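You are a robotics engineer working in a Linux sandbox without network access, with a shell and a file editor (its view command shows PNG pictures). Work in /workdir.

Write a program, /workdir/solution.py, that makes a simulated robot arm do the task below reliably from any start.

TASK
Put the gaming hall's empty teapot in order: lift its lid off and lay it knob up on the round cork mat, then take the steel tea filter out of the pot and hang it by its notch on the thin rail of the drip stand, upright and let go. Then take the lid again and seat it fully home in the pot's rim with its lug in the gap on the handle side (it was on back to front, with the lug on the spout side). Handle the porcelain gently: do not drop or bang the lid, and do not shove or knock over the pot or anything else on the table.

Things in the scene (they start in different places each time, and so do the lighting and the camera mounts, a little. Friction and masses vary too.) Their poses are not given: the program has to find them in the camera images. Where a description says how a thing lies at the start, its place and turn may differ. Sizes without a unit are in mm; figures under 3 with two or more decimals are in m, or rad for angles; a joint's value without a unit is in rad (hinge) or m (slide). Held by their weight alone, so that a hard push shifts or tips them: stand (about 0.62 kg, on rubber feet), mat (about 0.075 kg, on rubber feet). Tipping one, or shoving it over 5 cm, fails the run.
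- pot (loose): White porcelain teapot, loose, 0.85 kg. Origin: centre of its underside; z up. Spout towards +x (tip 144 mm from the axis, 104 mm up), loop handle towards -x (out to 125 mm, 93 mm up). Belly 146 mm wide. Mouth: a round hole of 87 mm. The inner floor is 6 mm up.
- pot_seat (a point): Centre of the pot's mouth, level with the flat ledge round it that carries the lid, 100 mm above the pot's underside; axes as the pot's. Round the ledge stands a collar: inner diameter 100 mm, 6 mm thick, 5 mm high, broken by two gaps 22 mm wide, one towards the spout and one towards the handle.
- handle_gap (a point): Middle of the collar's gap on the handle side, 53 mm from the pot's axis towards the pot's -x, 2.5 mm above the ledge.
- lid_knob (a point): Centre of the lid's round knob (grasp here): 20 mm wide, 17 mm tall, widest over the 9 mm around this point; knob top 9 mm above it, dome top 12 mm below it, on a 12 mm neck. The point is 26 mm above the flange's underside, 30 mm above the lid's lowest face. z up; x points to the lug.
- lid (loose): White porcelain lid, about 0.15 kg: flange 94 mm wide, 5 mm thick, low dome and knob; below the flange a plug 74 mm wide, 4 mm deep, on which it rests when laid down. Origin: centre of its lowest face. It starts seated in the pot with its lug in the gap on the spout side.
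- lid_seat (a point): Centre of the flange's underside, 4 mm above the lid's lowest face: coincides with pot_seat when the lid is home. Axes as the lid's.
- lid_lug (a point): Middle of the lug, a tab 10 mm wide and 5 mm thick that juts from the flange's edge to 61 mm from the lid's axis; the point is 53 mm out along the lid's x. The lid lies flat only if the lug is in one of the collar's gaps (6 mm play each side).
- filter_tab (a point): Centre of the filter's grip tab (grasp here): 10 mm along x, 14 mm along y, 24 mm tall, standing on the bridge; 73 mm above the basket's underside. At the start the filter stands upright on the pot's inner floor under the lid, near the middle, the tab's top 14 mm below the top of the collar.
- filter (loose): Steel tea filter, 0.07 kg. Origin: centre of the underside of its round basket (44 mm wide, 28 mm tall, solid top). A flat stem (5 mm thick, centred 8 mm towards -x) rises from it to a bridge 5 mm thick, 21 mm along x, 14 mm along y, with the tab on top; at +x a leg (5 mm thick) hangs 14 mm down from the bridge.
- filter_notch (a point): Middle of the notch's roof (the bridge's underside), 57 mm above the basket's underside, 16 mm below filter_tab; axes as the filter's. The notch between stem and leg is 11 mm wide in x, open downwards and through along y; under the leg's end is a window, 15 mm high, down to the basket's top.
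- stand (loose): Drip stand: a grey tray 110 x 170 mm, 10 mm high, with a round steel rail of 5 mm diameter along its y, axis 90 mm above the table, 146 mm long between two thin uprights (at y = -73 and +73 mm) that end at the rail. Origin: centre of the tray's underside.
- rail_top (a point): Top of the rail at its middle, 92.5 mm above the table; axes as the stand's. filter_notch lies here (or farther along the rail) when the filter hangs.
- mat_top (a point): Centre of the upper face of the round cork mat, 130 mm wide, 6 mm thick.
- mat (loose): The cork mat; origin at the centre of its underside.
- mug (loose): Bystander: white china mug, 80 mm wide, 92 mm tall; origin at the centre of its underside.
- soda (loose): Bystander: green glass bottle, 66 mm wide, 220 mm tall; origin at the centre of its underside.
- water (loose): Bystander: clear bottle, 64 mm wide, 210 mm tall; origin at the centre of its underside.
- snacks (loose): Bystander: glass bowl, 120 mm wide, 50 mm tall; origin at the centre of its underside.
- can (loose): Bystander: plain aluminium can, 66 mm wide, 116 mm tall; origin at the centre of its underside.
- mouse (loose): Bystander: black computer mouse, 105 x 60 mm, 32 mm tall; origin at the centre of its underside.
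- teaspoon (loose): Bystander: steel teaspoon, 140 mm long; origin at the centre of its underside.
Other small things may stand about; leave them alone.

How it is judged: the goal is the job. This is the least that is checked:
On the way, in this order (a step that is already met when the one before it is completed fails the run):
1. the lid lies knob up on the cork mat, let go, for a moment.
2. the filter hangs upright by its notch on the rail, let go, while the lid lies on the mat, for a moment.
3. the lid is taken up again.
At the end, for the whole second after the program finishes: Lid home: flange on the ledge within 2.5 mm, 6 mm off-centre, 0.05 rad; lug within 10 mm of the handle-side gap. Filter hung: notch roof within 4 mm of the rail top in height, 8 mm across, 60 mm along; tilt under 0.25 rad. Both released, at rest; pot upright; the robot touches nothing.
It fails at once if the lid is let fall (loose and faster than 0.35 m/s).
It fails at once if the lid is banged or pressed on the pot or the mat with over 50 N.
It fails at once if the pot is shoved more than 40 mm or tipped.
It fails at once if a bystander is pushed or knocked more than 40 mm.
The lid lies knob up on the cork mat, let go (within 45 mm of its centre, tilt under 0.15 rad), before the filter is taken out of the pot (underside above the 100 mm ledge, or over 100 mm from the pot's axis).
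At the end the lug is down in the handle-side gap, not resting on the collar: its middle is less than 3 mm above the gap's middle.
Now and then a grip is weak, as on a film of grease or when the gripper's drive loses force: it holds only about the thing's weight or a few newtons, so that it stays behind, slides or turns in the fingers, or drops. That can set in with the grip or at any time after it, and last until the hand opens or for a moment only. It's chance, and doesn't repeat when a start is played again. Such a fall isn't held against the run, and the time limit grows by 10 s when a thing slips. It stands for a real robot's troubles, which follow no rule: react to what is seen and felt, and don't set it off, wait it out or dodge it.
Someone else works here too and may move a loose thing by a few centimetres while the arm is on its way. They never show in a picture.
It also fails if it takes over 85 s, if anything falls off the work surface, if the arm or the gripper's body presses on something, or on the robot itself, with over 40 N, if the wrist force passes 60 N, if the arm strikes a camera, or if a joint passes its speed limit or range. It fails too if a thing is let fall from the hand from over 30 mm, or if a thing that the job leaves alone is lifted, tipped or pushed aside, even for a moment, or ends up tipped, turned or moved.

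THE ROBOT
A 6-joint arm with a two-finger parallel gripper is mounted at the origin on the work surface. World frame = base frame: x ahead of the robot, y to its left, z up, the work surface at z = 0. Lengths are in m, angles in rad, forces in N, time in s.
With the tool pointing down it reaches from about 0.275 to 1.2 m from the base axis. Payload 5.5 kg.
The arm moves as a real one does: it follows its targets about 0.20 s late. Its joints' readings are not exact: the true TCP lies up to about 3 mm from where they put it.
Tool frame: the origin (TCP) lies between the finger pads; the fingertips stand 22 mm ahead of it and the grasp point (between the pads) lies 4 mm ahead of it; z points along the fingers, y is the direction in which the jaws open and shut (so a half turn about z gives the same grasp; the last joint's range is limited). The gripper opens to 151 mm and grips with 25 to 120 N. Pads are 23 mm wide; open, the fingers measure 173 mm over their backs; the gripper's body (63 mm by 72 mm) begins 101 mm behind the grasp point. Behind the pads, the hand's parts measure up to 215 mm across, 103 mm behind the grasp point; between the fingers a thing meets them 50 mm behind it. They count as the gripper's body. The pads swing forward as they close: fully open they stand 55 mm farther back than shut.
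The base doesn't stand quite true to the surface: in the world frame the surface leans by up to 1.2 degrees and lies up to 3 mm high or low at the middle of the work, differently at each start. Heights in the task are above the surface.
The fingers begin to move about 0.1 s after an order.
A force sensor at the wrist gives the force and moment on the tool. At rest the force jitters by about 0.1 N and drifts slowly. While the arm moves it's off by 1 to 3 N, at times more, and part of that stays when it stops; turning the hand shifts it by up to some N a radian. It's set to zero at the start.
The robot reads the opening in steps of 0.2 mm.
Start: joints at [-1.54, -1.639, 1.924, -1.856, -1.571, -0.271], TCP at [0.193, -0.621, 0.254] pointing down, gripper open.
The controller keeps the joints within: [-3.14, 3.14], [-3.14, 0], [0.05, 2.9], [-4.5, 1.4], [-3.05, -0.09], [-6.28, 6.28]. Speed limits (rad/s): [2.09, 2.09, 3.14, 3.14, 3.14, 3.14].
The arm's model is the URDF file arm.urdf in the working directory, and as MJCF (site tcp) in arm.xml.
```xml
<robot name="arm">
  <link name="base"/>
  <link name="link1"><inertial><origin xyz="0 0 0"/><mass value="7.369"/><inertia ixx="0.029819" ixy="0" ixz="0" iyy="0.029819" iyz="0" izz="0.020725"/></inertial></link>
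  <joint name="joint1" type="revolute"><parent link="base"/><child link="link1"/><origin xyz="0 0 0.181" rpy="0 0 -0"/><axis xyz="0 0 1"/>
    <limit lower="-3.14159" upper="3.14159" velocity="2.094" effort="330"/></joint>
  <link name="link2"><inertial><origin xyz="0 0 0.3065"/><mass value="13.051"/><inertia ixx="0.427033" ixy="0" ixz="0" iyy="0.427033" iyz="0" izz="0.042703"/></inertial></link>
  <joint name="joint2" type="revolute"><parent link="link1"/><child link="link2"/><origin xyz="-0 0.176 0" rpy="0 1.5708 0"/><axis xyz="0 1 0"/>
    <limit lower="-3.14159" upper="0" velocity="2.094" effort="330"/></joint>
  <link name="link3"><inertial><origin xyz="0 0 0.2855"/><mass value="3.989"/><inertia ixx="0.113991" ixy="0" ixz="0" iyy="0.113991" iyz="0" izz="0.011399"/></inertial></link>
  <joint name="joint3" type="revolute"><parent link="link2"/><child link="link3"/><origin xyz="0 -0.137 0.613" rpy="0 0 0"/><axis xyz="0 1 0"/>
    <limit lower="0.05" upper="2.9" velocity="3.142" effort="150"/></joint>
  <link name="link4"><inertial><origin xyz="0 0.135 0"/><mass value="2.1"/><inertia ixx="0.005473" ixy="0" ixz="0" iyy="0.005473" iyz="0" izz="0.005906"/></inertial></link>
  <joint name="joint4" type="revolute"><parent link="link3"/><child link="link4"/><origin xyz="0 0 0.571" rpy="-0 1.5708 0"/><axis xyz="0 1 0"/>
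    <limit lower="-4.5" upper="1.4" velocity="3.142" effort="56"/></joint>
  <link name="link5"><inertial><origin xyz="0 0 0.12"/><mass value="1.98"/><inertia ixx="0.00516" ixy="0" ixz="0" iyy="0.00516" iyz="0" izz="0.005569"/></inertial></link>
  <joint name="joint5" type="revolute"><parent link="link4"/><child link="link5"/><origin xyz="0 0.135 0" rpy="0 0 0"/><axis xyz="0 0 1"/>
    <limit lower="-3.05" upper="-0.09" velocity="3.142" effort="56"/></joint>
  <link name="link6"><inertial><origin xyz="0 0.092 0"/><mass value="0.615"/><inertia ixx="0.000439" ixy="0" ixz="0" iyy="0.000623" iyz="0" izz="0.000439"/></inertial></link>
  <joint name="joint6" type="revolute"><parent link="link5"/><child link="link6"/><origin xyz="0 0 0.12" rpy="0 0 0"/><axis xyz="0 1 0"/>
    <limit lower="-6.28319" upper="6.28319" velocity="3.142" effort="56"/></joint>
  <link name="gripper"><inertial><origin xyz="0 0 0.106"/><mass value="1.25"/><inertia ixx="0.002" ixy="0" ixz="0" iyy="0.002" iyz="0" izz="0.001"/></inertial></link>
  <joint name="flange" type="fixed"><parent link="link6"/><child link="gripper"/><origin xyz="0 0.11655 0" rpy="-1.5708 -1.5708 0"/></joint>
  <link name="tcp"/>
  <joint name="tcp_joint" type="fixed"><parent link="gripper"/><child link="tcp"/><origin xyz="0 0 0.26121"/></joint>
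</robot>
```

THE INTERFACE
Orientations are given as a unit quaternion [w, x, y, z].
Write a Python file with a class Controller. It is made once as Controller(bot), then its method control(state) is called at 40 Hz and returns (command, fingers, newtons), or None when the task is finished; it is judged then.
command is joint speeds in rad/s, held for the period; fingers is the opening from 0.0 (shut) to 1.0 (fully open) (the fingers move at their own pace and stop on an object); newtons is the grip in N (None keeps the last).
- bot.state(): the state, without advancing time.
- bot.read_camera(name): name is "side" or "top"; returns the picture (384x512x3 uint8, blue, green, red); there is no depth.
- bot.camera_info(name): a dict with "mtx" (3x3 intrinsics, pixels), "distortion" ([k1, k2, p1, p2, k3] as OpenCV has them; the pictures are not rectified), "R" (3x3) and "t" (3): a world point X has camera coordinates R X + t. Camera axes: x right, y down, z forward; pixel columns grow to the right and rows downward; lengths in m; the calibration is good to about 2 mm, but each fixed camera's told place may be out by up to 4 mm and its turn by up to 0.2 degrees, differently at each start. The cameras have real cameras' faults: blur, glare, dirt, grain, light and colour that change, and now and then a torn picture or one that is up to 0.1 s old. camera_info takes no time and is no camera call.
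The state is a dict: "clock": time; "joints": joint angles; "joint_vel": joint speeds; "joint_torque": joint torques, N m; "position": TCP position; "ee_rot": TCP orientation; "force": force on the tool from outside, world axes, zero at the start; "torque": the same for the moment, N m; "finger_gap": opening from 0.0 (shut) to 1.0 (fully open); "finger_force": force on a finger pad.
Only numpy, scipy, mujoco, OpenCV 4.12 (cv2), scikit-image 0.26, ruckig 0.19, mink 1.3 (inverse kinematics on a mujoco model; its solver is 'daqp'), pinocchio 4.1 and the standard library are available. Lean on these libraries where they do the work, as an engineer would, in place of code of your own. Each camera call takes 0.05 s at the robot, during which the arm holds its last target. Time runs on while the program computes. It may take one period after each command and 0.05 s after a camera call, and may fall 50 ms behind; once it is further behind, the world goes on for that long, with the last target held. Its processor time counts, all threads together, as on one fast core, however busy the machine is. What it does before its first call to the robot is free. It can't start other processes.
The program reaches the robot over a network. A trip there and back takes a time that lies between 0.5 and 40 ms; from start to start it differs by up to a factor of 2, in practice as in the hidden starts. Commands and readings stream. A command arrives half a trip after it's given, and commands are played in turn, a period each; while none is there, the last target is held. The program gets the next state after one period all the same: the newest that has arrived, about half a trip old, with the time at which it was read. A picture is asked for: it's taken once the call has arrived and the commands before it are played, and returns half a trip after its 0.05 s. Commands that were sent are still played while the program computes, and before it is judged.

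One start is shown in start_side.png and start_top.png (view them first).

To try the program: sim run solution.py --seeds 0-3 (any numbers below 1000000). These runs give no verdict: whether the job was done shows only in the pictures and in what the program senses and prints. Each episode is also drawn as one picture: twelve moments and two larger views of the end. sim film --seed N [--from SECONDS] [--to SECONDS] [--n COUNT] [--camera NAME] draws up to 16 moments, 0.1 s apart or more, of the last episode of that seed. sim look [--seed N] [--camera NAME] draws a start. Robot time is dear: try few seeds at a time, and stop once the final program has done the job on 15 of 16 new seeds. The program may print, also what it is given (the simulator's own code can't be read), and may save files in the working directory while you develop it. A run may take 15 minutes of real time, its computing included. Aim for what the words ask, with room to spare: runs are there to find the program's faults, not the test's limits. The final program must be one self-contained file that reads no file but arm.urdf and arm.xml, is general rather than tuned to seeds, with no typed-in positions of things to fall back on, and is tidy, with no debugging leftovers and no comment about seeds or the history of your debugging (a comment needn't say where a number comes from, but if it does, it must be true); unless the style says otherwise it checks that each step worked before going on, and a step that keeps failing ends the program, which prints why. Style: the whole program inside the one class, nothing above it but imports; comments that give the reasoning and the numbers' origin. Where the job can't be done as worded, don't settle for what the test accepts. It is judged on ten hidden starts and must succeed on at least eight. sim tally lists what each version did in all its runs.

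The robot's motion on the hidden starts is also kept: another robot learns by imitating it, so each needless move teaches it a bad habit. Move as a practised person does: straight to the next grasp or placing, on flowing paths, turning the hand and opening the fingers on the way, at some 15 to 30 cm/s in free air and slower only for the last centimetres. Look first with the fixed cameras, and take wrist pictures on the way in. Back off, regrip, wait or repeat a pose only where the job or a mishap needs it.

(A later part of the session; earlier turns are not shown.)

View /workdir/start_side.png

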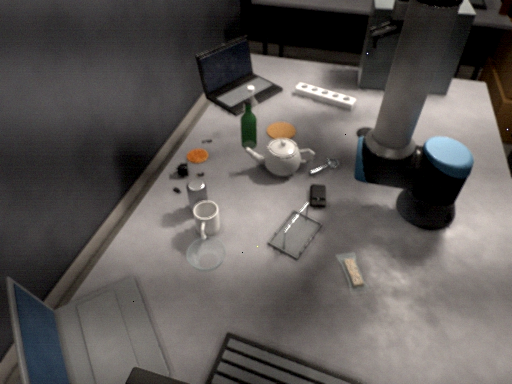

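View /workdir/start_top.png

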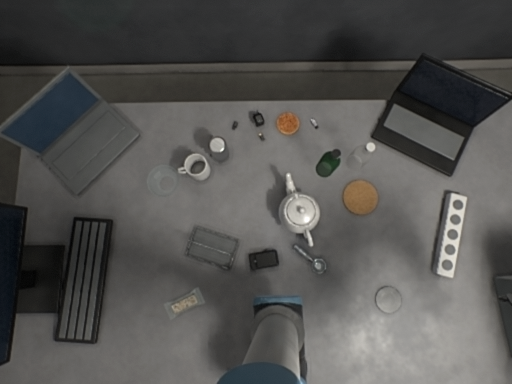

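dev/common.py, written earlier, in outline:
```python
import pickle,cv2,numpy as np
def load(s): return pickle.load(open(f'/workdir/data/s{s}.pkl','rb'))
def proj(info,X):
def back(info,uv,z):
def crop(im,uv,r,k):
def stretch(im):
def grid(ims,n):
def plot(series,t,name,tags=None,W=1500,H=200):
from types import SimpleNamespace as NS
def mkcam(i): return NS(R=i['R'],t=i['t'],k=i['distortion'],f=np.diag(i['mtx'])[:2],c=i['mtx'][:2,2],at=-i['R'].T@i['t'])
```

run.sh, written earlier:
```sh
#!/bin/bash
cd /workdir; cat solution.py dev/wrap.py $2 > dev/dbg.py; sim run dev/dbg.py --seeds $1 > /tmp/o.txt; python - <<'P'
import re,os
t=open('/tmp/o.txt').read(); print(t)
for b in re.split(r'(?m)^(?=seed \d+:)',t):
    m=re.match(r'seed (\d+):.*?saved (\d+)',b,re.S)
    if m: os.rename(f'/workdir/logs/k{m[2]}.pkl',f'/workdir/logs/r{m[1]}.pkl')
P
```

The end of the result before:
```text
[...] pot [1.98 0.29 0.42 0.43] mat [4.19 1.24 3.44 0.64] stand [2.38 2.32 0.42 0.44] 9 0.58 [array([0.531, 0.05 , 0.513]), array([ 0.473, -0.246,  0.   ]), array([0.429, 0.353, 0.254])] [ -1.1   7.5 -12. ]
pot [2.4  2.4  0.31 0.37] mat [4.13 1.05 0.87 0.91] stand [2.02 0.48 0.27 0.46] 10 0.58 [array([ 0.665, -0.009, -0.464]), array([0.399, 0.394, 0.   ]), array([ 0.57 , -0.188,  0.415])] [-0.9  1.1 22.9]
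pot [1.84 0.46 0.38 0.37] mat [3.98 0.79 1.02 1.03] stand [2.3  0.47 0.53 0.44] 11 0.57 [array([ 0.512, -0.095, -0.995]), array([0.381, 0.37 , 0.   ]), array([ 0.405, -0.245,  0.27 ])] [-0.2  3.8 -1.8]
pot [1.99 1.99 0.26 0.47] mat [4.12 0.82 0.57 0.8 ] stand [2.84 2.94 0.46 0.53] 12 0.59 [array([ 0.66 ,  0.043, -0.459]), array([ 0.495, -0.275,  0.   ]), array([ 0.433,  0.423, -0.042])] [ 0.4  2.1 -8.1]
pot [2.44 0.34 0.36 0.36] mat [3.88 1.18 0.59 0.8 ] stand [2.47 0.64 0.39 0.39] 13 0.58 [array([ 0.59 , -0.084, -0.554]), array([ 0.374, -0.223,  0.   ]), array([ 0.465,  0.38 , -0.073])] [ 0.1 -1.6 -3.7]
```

```bash
cd /workdir; dev/run.sh 0-3
```

```text
seed 0: ran (34.46 s, 0.78 s of it while the program computed)
  peaks (forces smoothed over 0.04 s; joint_speed as a share of its limit): {'wrist_N': 20.19, 'joint_speed': 0.84}
  printed:
    pot [2.27 2.27 0.47 0.57] mat [3.88 1.04 1.04 0.84] stand [2.27 0.23 0.31 0.21] follow pot t=3.8 seen 1.32 stays 1.14 [-0.3  0.   0.  -2.3] moves 1.14 [-0.3  0.   0.  -2.3]
    gap 0.016131366047745357
    follow mat t=7.5 seen 1.62 stays 1.89 [0.6 0.3 0.  0. ] moves 1.89 [0.6 0.3 0.  0. ]
    follow open pot t=9.5 seen 1.00 stays 1.55 [-0.7  0.6  0.   0.8] moves 1.55 [-0.7  0.6  0.   0.8]
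    filter 53.0 [5.25 3.   0.  ] [0.43 0.34 0.23 0.13 0.13 0.19 0.34 0.42 0.48 0.5  0.5  0.48]
    follow open pot t=11.7 seen 1.19 stays 1.09 [ 0.3 -0.7  0.  -7.7] moves 1.09 [ 0.3 -0.7  0.  -7.7]
    gap 0.006811021220159152
    follow stand t=16.0 seen 1.07 stays 1.19 [ 0.3 -0.3  0.   3.3] moves 1.19 [ 0.3 -0.3  0.   3.3]
    depth -0.01226953624636326
    depth 0.006025704410506315
    drop 0.014591339233989559
    follow open pot t=23.2 seen 1.00 stays 1.39 [-1.3 -0.3  0.  20. ] moves 1.39 [-1.3 -0.3  0.  20. ]
    follow lid t=26.2 seen 1.48 stays 1.90 [  0.   -0.3   0.  -10. ] moves 1.90 [  0.   -0.3   0.  -10. ]
    gap 0.016131366047745357
    follow open pot t=28.0 seen 1.00 stays 1.49 [  0.7   0.3   0.  -15.4] moves 1.49 [  0.7   0.3   0.  -15.4]
    follow open pot t=30.1 seen 1.33 stays 1.03 [ 1.  -0.7  0.  -5.4] moves 1.03 [ 1.  -0.7  0.  -5.4]
    seat 0.0007951503978470276
    saved 065085
seed 1: ran (31.67 s, 0.7 s of it while the program computed)
  peaks (forces smoothed over 0.04 s; joint_speed as a share of its limit): {'wrist_N': 22.56, 'joint_speed': 0.53}
  printed:
    pot [2.21 0.58 0.27 0.35] mat [4.38 1.26 0.61 0.73] stand [1.6  0.46 0.3  0.43] follow pot t=3.6 seen 1.35 stays 1.36 [-0.3 -0.3  0.   2.3] moves 1.36 [-0.3 -0.3  0.   2.3]
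    gap 0.016131366047745357
    follow mat t=7.6 seen 1.08 stays 2.01 [-1.  1.  0.  0.] moves 2.01 [-1.  1.  0.  0.]
    follow open pot t=9.3 seen 1.00 stays 1.81 [-1.3  0.3  0.  -2.3] moves 1.81 [-1.3  0.3  0.  -2.3]
    filter 29.0 [ 3.75 -6.    0.  ] [0.28 0.15 0.1  0.16 0.26 0.36 0.37 0.4  0.39 0.42 0.42 0.39]
    follow open pot t=11.9 seen 0.66 stays 1.53 [  1.    0.3   0.  -17.7] moves 1.53 [  1.    0.3   0.  -17.7]
    gap 0.006811021220159152
    follow stand t=15.7 seen 1.17 stays 0.50 [-0.3  2.3  0.  -6.7] moves 0.50 [-0.3  2.3  0.  -6.7]
    depth 0.003379871236892775
    drop 0.016994319169567673
    follow open pot t=19.8 seen 1.00 stays 1.62 [-1.  0.  0.  0.] moves 1.62 [-1.  0.  0.  0.]
    follow lid t=22.9 seen 1.00 stays 2.07 [  0.7  -0.3   0.  -31.7] moves 2.06 [ 0.7 -0.3  0.  85. ]
    gap 0.01631060344827586
    follow open pot t=24.7 seen 1.00 stays 1.70 [1. 0. 0. 0.] moves 1.70 [1. 0. 0. 0.]
    follow open pot t=27.3 seen 0.79 stays 1.20 [  0.7   1.4   0.  -23.1] moves 1.20 [  0.7   1.4   0.  -23.1]
    seat 0.00036498526300815515
    saved 086334
seed 2: ran (44.99 s, 0.72 s of it while the program computed)
  peaks (forces smoothed over 0.04 s; joint_speed as a share of its limit): {'wrist_N': 23.09, 'joint_speed': 0.86}; upsets: ['mat was moved 19 mm at 7.4 s']
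  printed:
    pot [2.04 0.34 0.46 0.32] mat [3.89 1.19 0.76 0.6 ] stand [1.95 0.44 0.22 0.39] follow pot t=3.9 seen 1.11 stays 1.15 [0. 0. 0. 0.] moves 1.15 [0. 0. 0. 0.]
    gap 0.015772891246684347
    follow mat t=7.8 seen 1.65 stays 0.95 [ 3.9 -3.9  0.   0. ] moves 1.90 [16.7 -9.   0.   0. ]
    follow open pot t=9.8 seen 1.00 stays 1.48 [3.  0.3 0.  0. ] moves 1.48 [3.  0.3 0.  0. ]
    filter 96.0 [-0.75  3.    0.  ] [0.49 0.49 0.49 0.46 0.41 0.3  0.18 0.19 0.28 0.38 0.49 0.5 ]
    follow open pot t=12.3 seen 1.07 stays 1.24 [ 1.  -0.7  0.  -2.3] moves 1.24 [ 1.  -0.7  0.  -2.3]
    gap 0.006452546419098143
    follow stand t=16.5 seen 1.00 stays 1.22 [0.3 0.3 0.  0. ] moves 1.22 [0.3 0.3 0.  0. ]
    depth -0.012294321214599037
    depth -0.010374114834007048
    depth -0.006875965568337684
    depth -0.006143969899343248
    Could not hang the filter: the rail does not enter the window
    follow open pot t=30.1 seen 1.00 stays 1.47 [0. 0. 0. 0.] moves 1.47 [0. 0. 0. 0.]
    filter 58.0 [-16.5   6.    0. ] [0.51 0.46 0.44 0.41 0.4  0.42 0.44 0.46 0.48 0.53 0.57 0.54]
    follow open pot t=32.0 seen 0.75 stays 1.33 [ 0.   0.   0.  -2.3] moves 1.33 [ 0.   0.   0.  -2.3]
    gap 0.0
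    Could not hang the filter: the fingers closed to 0 mm
    follow open pot t=35.7 seen 0.81 stays 1.40 [-2.7 -2.6  0.  20.8] moves 1.40 [-2.7 -2.6  0.  20.8]
    filter 91.0 [3.   6.75 0.  ] [0.34 0.33 0.33 0.32 0.32 0.31 0.29 0.3  0.32 0.34 0.34 0.34]
    follow open pot t=36.5 seen 1.05 stays 1.13 [-0.3  1.3  0.   5.4] moves 1.13 [-0.3  1.3  0.   5.4]
    gap 0.0
    Could not hang the filter: the fingers closed to 0 mm
    follow open pot t=40.3 seen 1.00 stays 1.32 [-0.3  0.7  0.   7.7] moves 1.32 [-0.3  0.7  0.   7.7]
    filter 99.0 [3. 3. 0.] [2.19 2.19 0.24 0.22 0.2  0.2  0.2  0.2  0.21 0.22 0.24 1.22]
    follow open pot t=41.2 seen 1.15 stays 1.21 [ 0.3 -0.6  0.  -2.3] moves 1.21 [ 0.3 -0.6  0.  -2.3]
    gap 0.0
    Could not hang the filter: the fingers closed to 0 mm
    Stopped: four tries to hang the filter failed
    saved 052078
seed 3: ran (31.66 s, 0.79 s of it while the program computed)
  peaks (forces smoothed over 0.04 s; joint_speed as a share of its limit): {'wrist_N': 18.64, 'joint_speed': 0.53}; upsets: ['mat was moved 25 mm at 6.4 s']
  printed:
    pot [2.12 2.13 0.38 0.44] mat [3.93 3.83 1.35 1.05] stand [1.64 0.34 0.26 0.29] follow pot t=3.5 seen 1.40 stays 1.10 [ 0.7 -0.7  0.   0. ] moves 1.10 [ 0.7 -0.7  0.   0. ]
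    gap 0.015414416445623342
    follow mat t=7.4 seen 1.04 stays 0.47 [-3.9  3.9  0.   0. ] moves 2.16 [-12.4  21.7   0.    0. ]
    follow open pot t=9.2 seen 1.00 stays 1.35 [ 0.   0.7  0.  -3.1] moves 1.35 [ 0.   0.7  0.  -3.1]
    filter 5.0 [ 4.5  -5.25  0.  ] [0.08 0.1  0.18 0.28 0.33 0.34 0.35 0.33 0.36 0.34 0.26 0.16]
    follow open pot t=11.8 seen 0.69 stays 1.05 [ 2.  -1.4  0.  -5.4] moves 1.06 [ 2.  -1.6  0.  -3.1]
    gap 0.006273309018567639
    follow stand t=15.5 seen 1.35 stays 0.84 [ 0.3  0.7  0.  -4.4] moves 0.84 [ 0.3  0.7  0.  -4.4]
    depth 0.004815870521245755
    drop 0.017524451118163975
    follow open pot t=19.7 seen 1.00 stays 1.28 [0. 0. 0. 0.] moves 1.28 [0. 0. 0. 0.]
    follow lid t=22.7 seen 1.00 stays 2.15 [ -0.3   1.    0.  -21.7] moves 2.15 [ -0.3   1.    0.  -21.7]
    gap 0.015772891246684347
    follow open pot t=24.4 seen 1.00 stays 1.28 [ 0.   0.3  0.  -2.3] moves 1.28 [ 0.   0.3  0.  -2.3]
    follow open pot t=26.9 seen 0.78 stays 0.84 [ 1.7 -0.7  0.   2.3] moves 0.84 [ 1.7 -0.7  0.   2.3]
    seat 0.0037358679892767754
    Could not seat the lid: the lid is not down
    Could not seat the lid: lost
    Could not seat the lid: lost
    Could not seat the lid: lost
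    Stopped: four tries to seat the lid failed
    saved 076332
seed 0 drawn, picture: /workdir/pics/film_22_0.png
seed 1 drawn, picture: /workdir/pics/film_22_1.png
seed 2 drawn, picture: /workdir/pics/film_22_2.png
seed 3 drawn, picture: /workdir/pics/film_22_3.png
4 run
```

```bash
cd /workdir; cat > dev/pl.py <<'E'
from common import *
import sys
D=pickle.load(open(f'logs/r{sys.argv[1]}.pkl','rb')); L=D['log']
if len(sys.argv)>2: L=[l for l in L if float(sys.argv[2])<=l['clock']<=float(sys.argv[3])]
g=lambda k:np.array([l[k] for l in L]); t=g('clock'); P=g('position')
plot([('force',np.clip(g('force'),-8,8)),('torque',np.clip(g('torque'),-1,1)),('xy',P[:,:2]-P[-1,:2]),('z',np.c_[P[:,2],g('x')[:,2]]),('vel',np.c_[np.gradient(P,t,axis=0),g('joint_vel')[:,5]/10]),('gap',np.clip(np.c_[g('finger_gap')*151,g('g')*1e3],0,50)),('ff',g('finger_force'))],t,'pics/a.png',[x.split('.')[-1] for x in g('tag')],H=190)
print('cpu max',np.sort(g('cpu'))[-12:].round(3), 'errors',(D['errors']*1e3).round(1))
for k,F in D['facts'].items(): print(k,(F[:,:-1]@D['errors']-F[:,-1]).round(1),end='; ')
E
python dev/pl.py 0
```

View /workdir/pics/a.png

View /workdir/pics/film_22_0.png

```text
cpu max [0.007 0.007 0.011 0.014 0.027 0.03  0.03  0.038 0.038 0.044 0.081 0.591] errors [-1.7 -0.8  0.6 -0.8  1.4  0.1  1.2 -1.1  1.  -1.1 -0.8  0.2 -0.2 -0.8
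  0.  -1.6  8.7  2.7  3.6]
pot [0.7 0.4]; mat [-0.5  0. ]; stand [ 0.5 -0.8]; grasp [-0.2]; heights [0.6]; laid side [0. 0.]; laid top [0.1 0.2];
```

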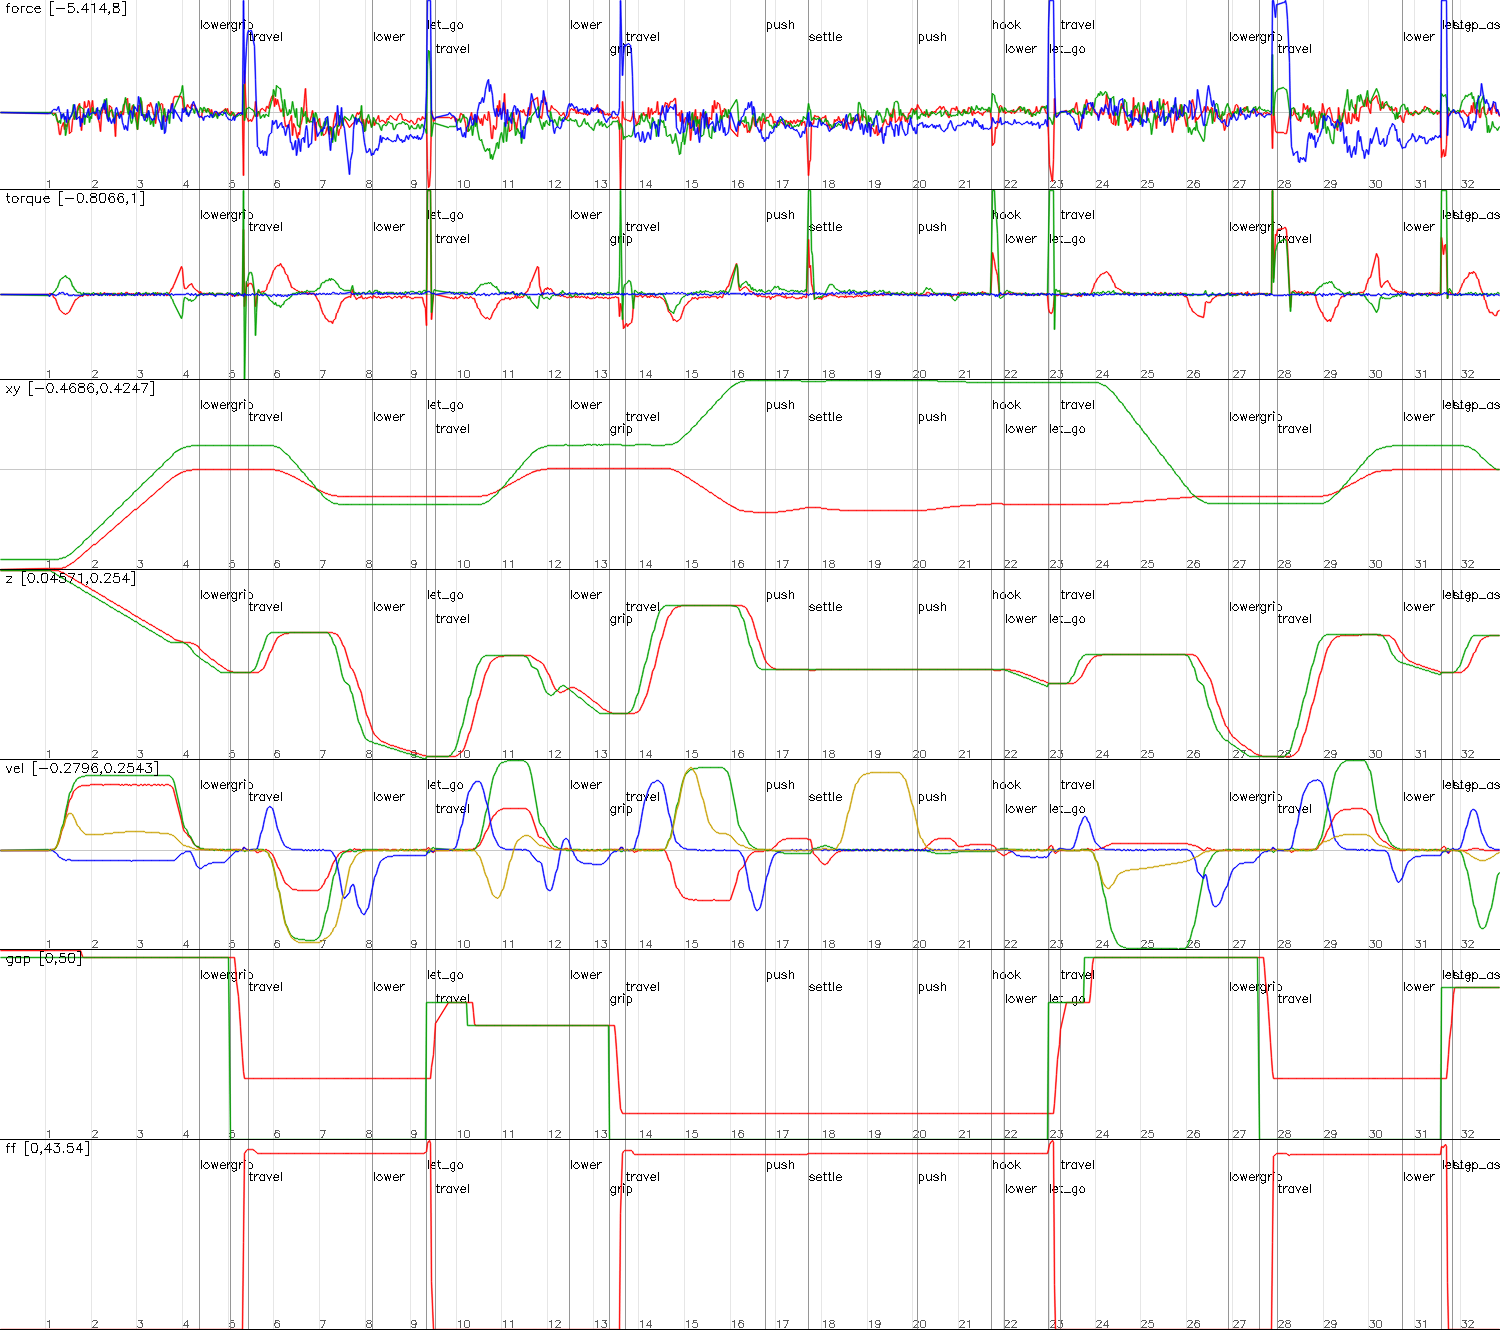

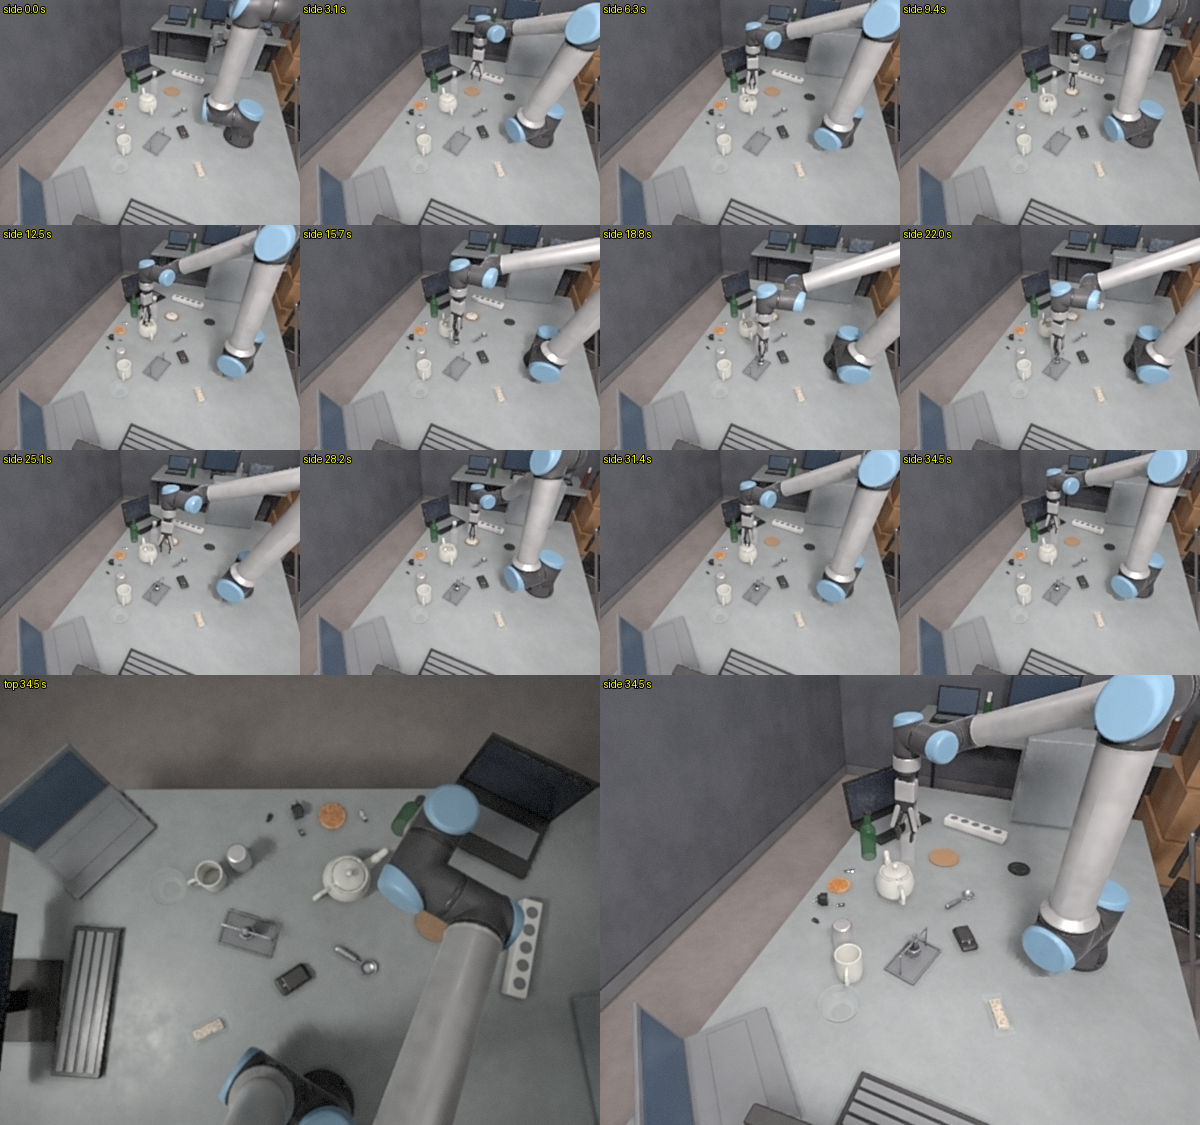

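```bash
cd /workdir; python dev/pl.py 3 23 30; cat > dev/p3.py <<'E'
from common import *
import sys
o=[]
for s in map(int,sys.argv[1:]):
    D=pickle.load(open(f'logs/r{s}.pkl','rb')); P=D['pics']; I=D['info']; T=D['things']
    for tag,c,st,im in P:
        if c=='side' and 4<st['finger_gap']*151<12: o.append(stretch(crop(im.astype(np.float32),proj(I[c],st['position']-[0,0,.05]),20,9.6))); break
    X=T['stand']['pose'][:3]+[0,0,.06]
    for c in('side','top'): o.append(stretch(crop([p[3] for p in P if p[1]==c][-1].astype(np.float32),proj(I[c],X),32,6)))
    X=T['pot']['pose'][:3]+[0,0,.1]; o.append(stretch(crop([p[3] for p in P if p[1]==c][-1].astype(np.float32),proj(I[c],X),24,8)))
cv2.imwrite('pics/b.png',grid(o,4))
E
python dev/p3.py 0 1 2 3
```

View /workdir/pics/a.png

View /workdir/pics/b.png

```text
cpu max [0.001 0.001 0.001 0.001 0.001 0.001 0.001 0.001 0.006 0.025 0.026 0.032] errors [-0.1  0.4  1.1  0.3 -0.   0.5  0.3 -1.1 -0.3  0.4 -0.  -0.5  0.1 -0.3
  0.  -0.7  4.6  6.2 -0.1]
pot [0.7 0.2]; mat [ 0.3 -0.8]; stand [-1.4  0.7]; grasp [-0.1]; heights [-1.1]; laid side [-0.   0.2]; laid top [-0. -0.];
```

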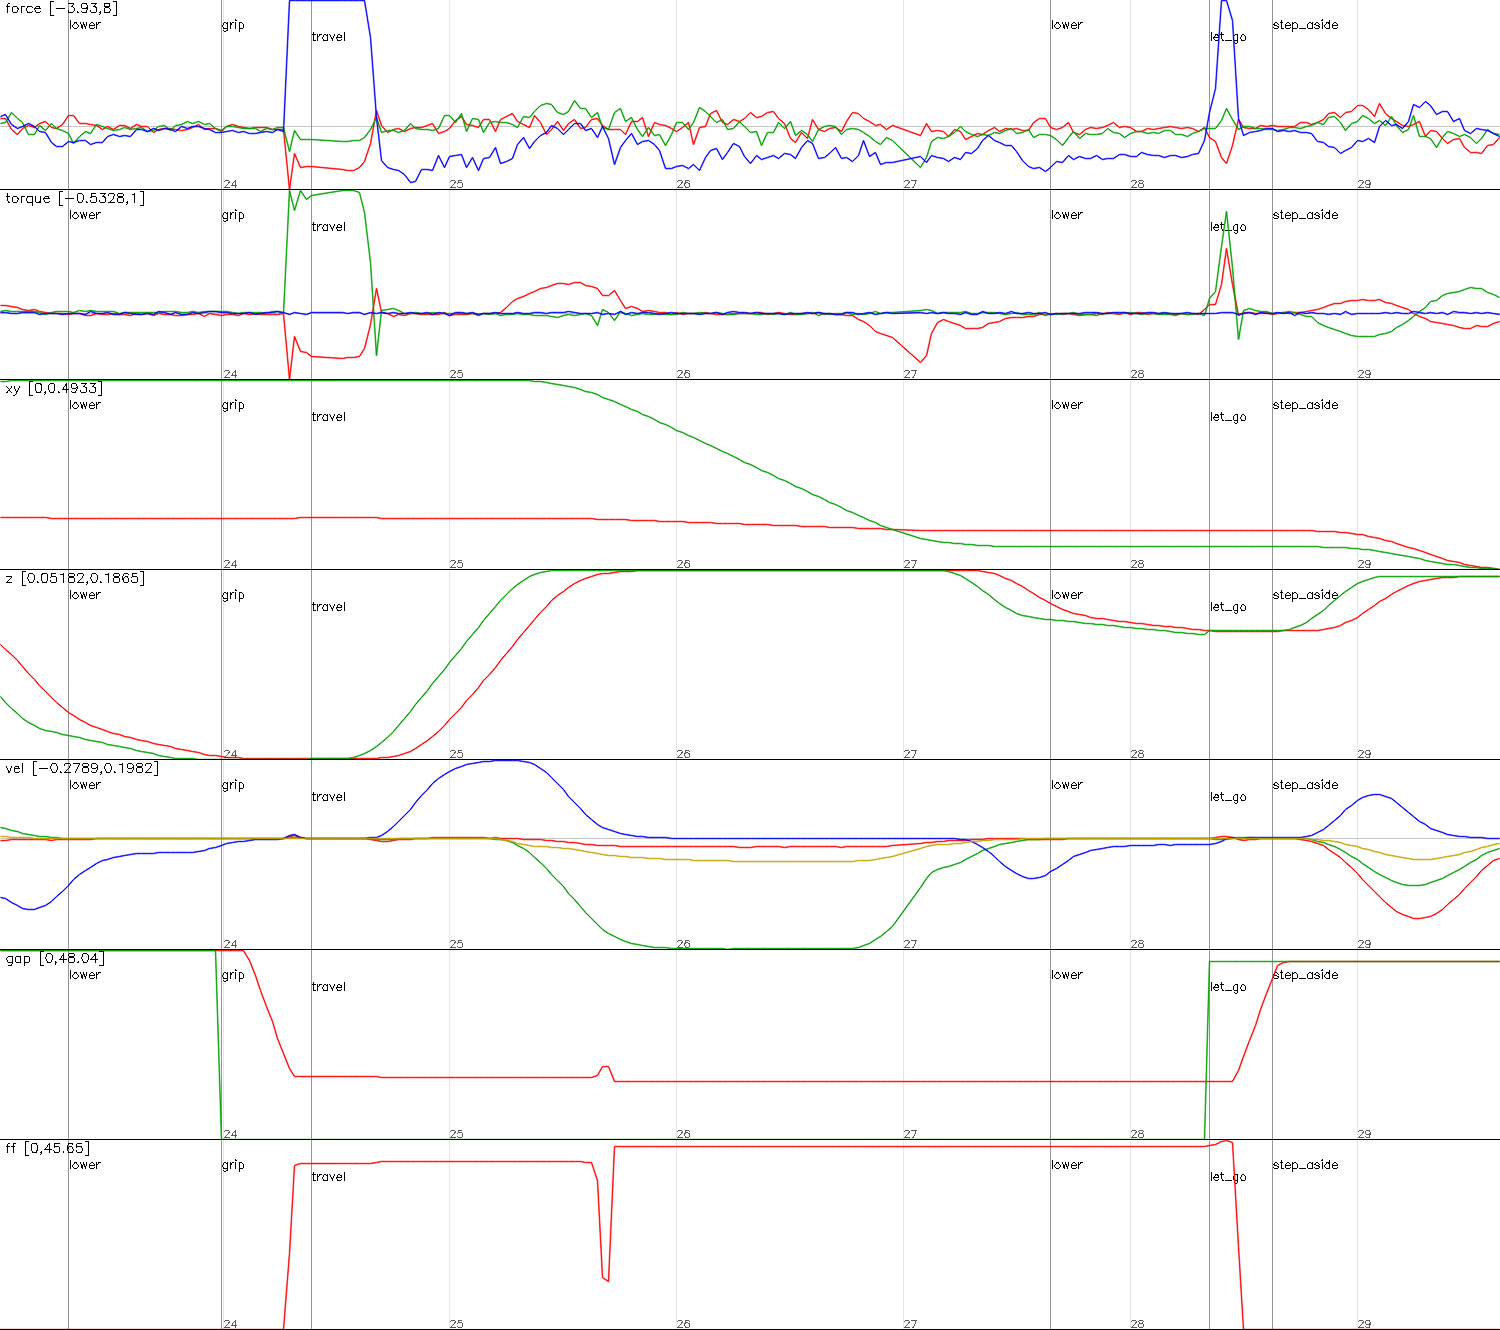

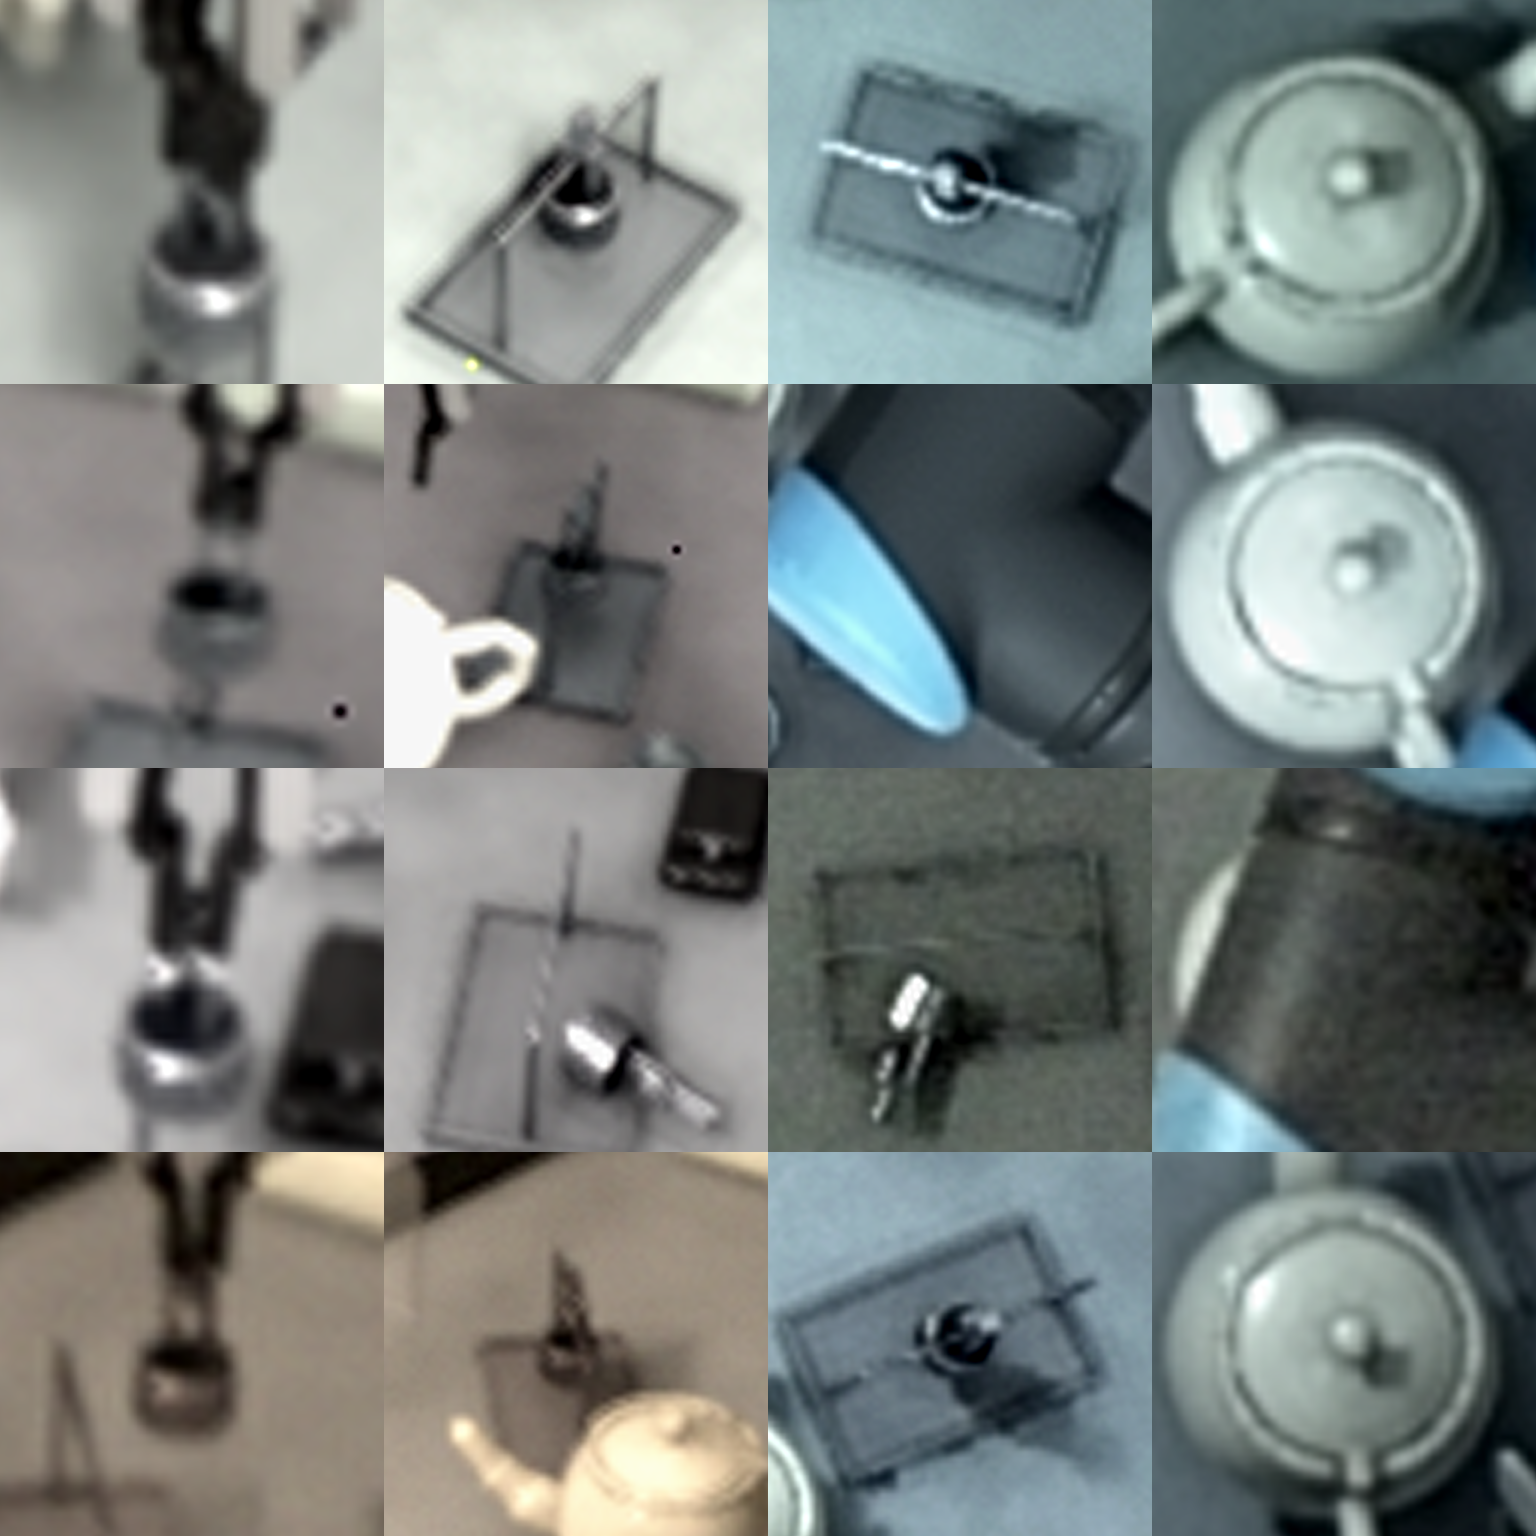

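```bash
cd /workdir; cat > dev/z2.py <<'E'
from common import *
o=[]
for s in (0,2,3,5,6,11):
    d=load(s)
    for c in('top','side'): o.append(stretch(crop(np.mean(d[c][:3],0).astype(np.float32),proj(d[c+'_info'],[.73,-.27,.11]),48,4)))
cv2.imwrite('pics/b.png',grid(o,4))
E
python dev/z2.py
```

View /workdir/pics/b.png

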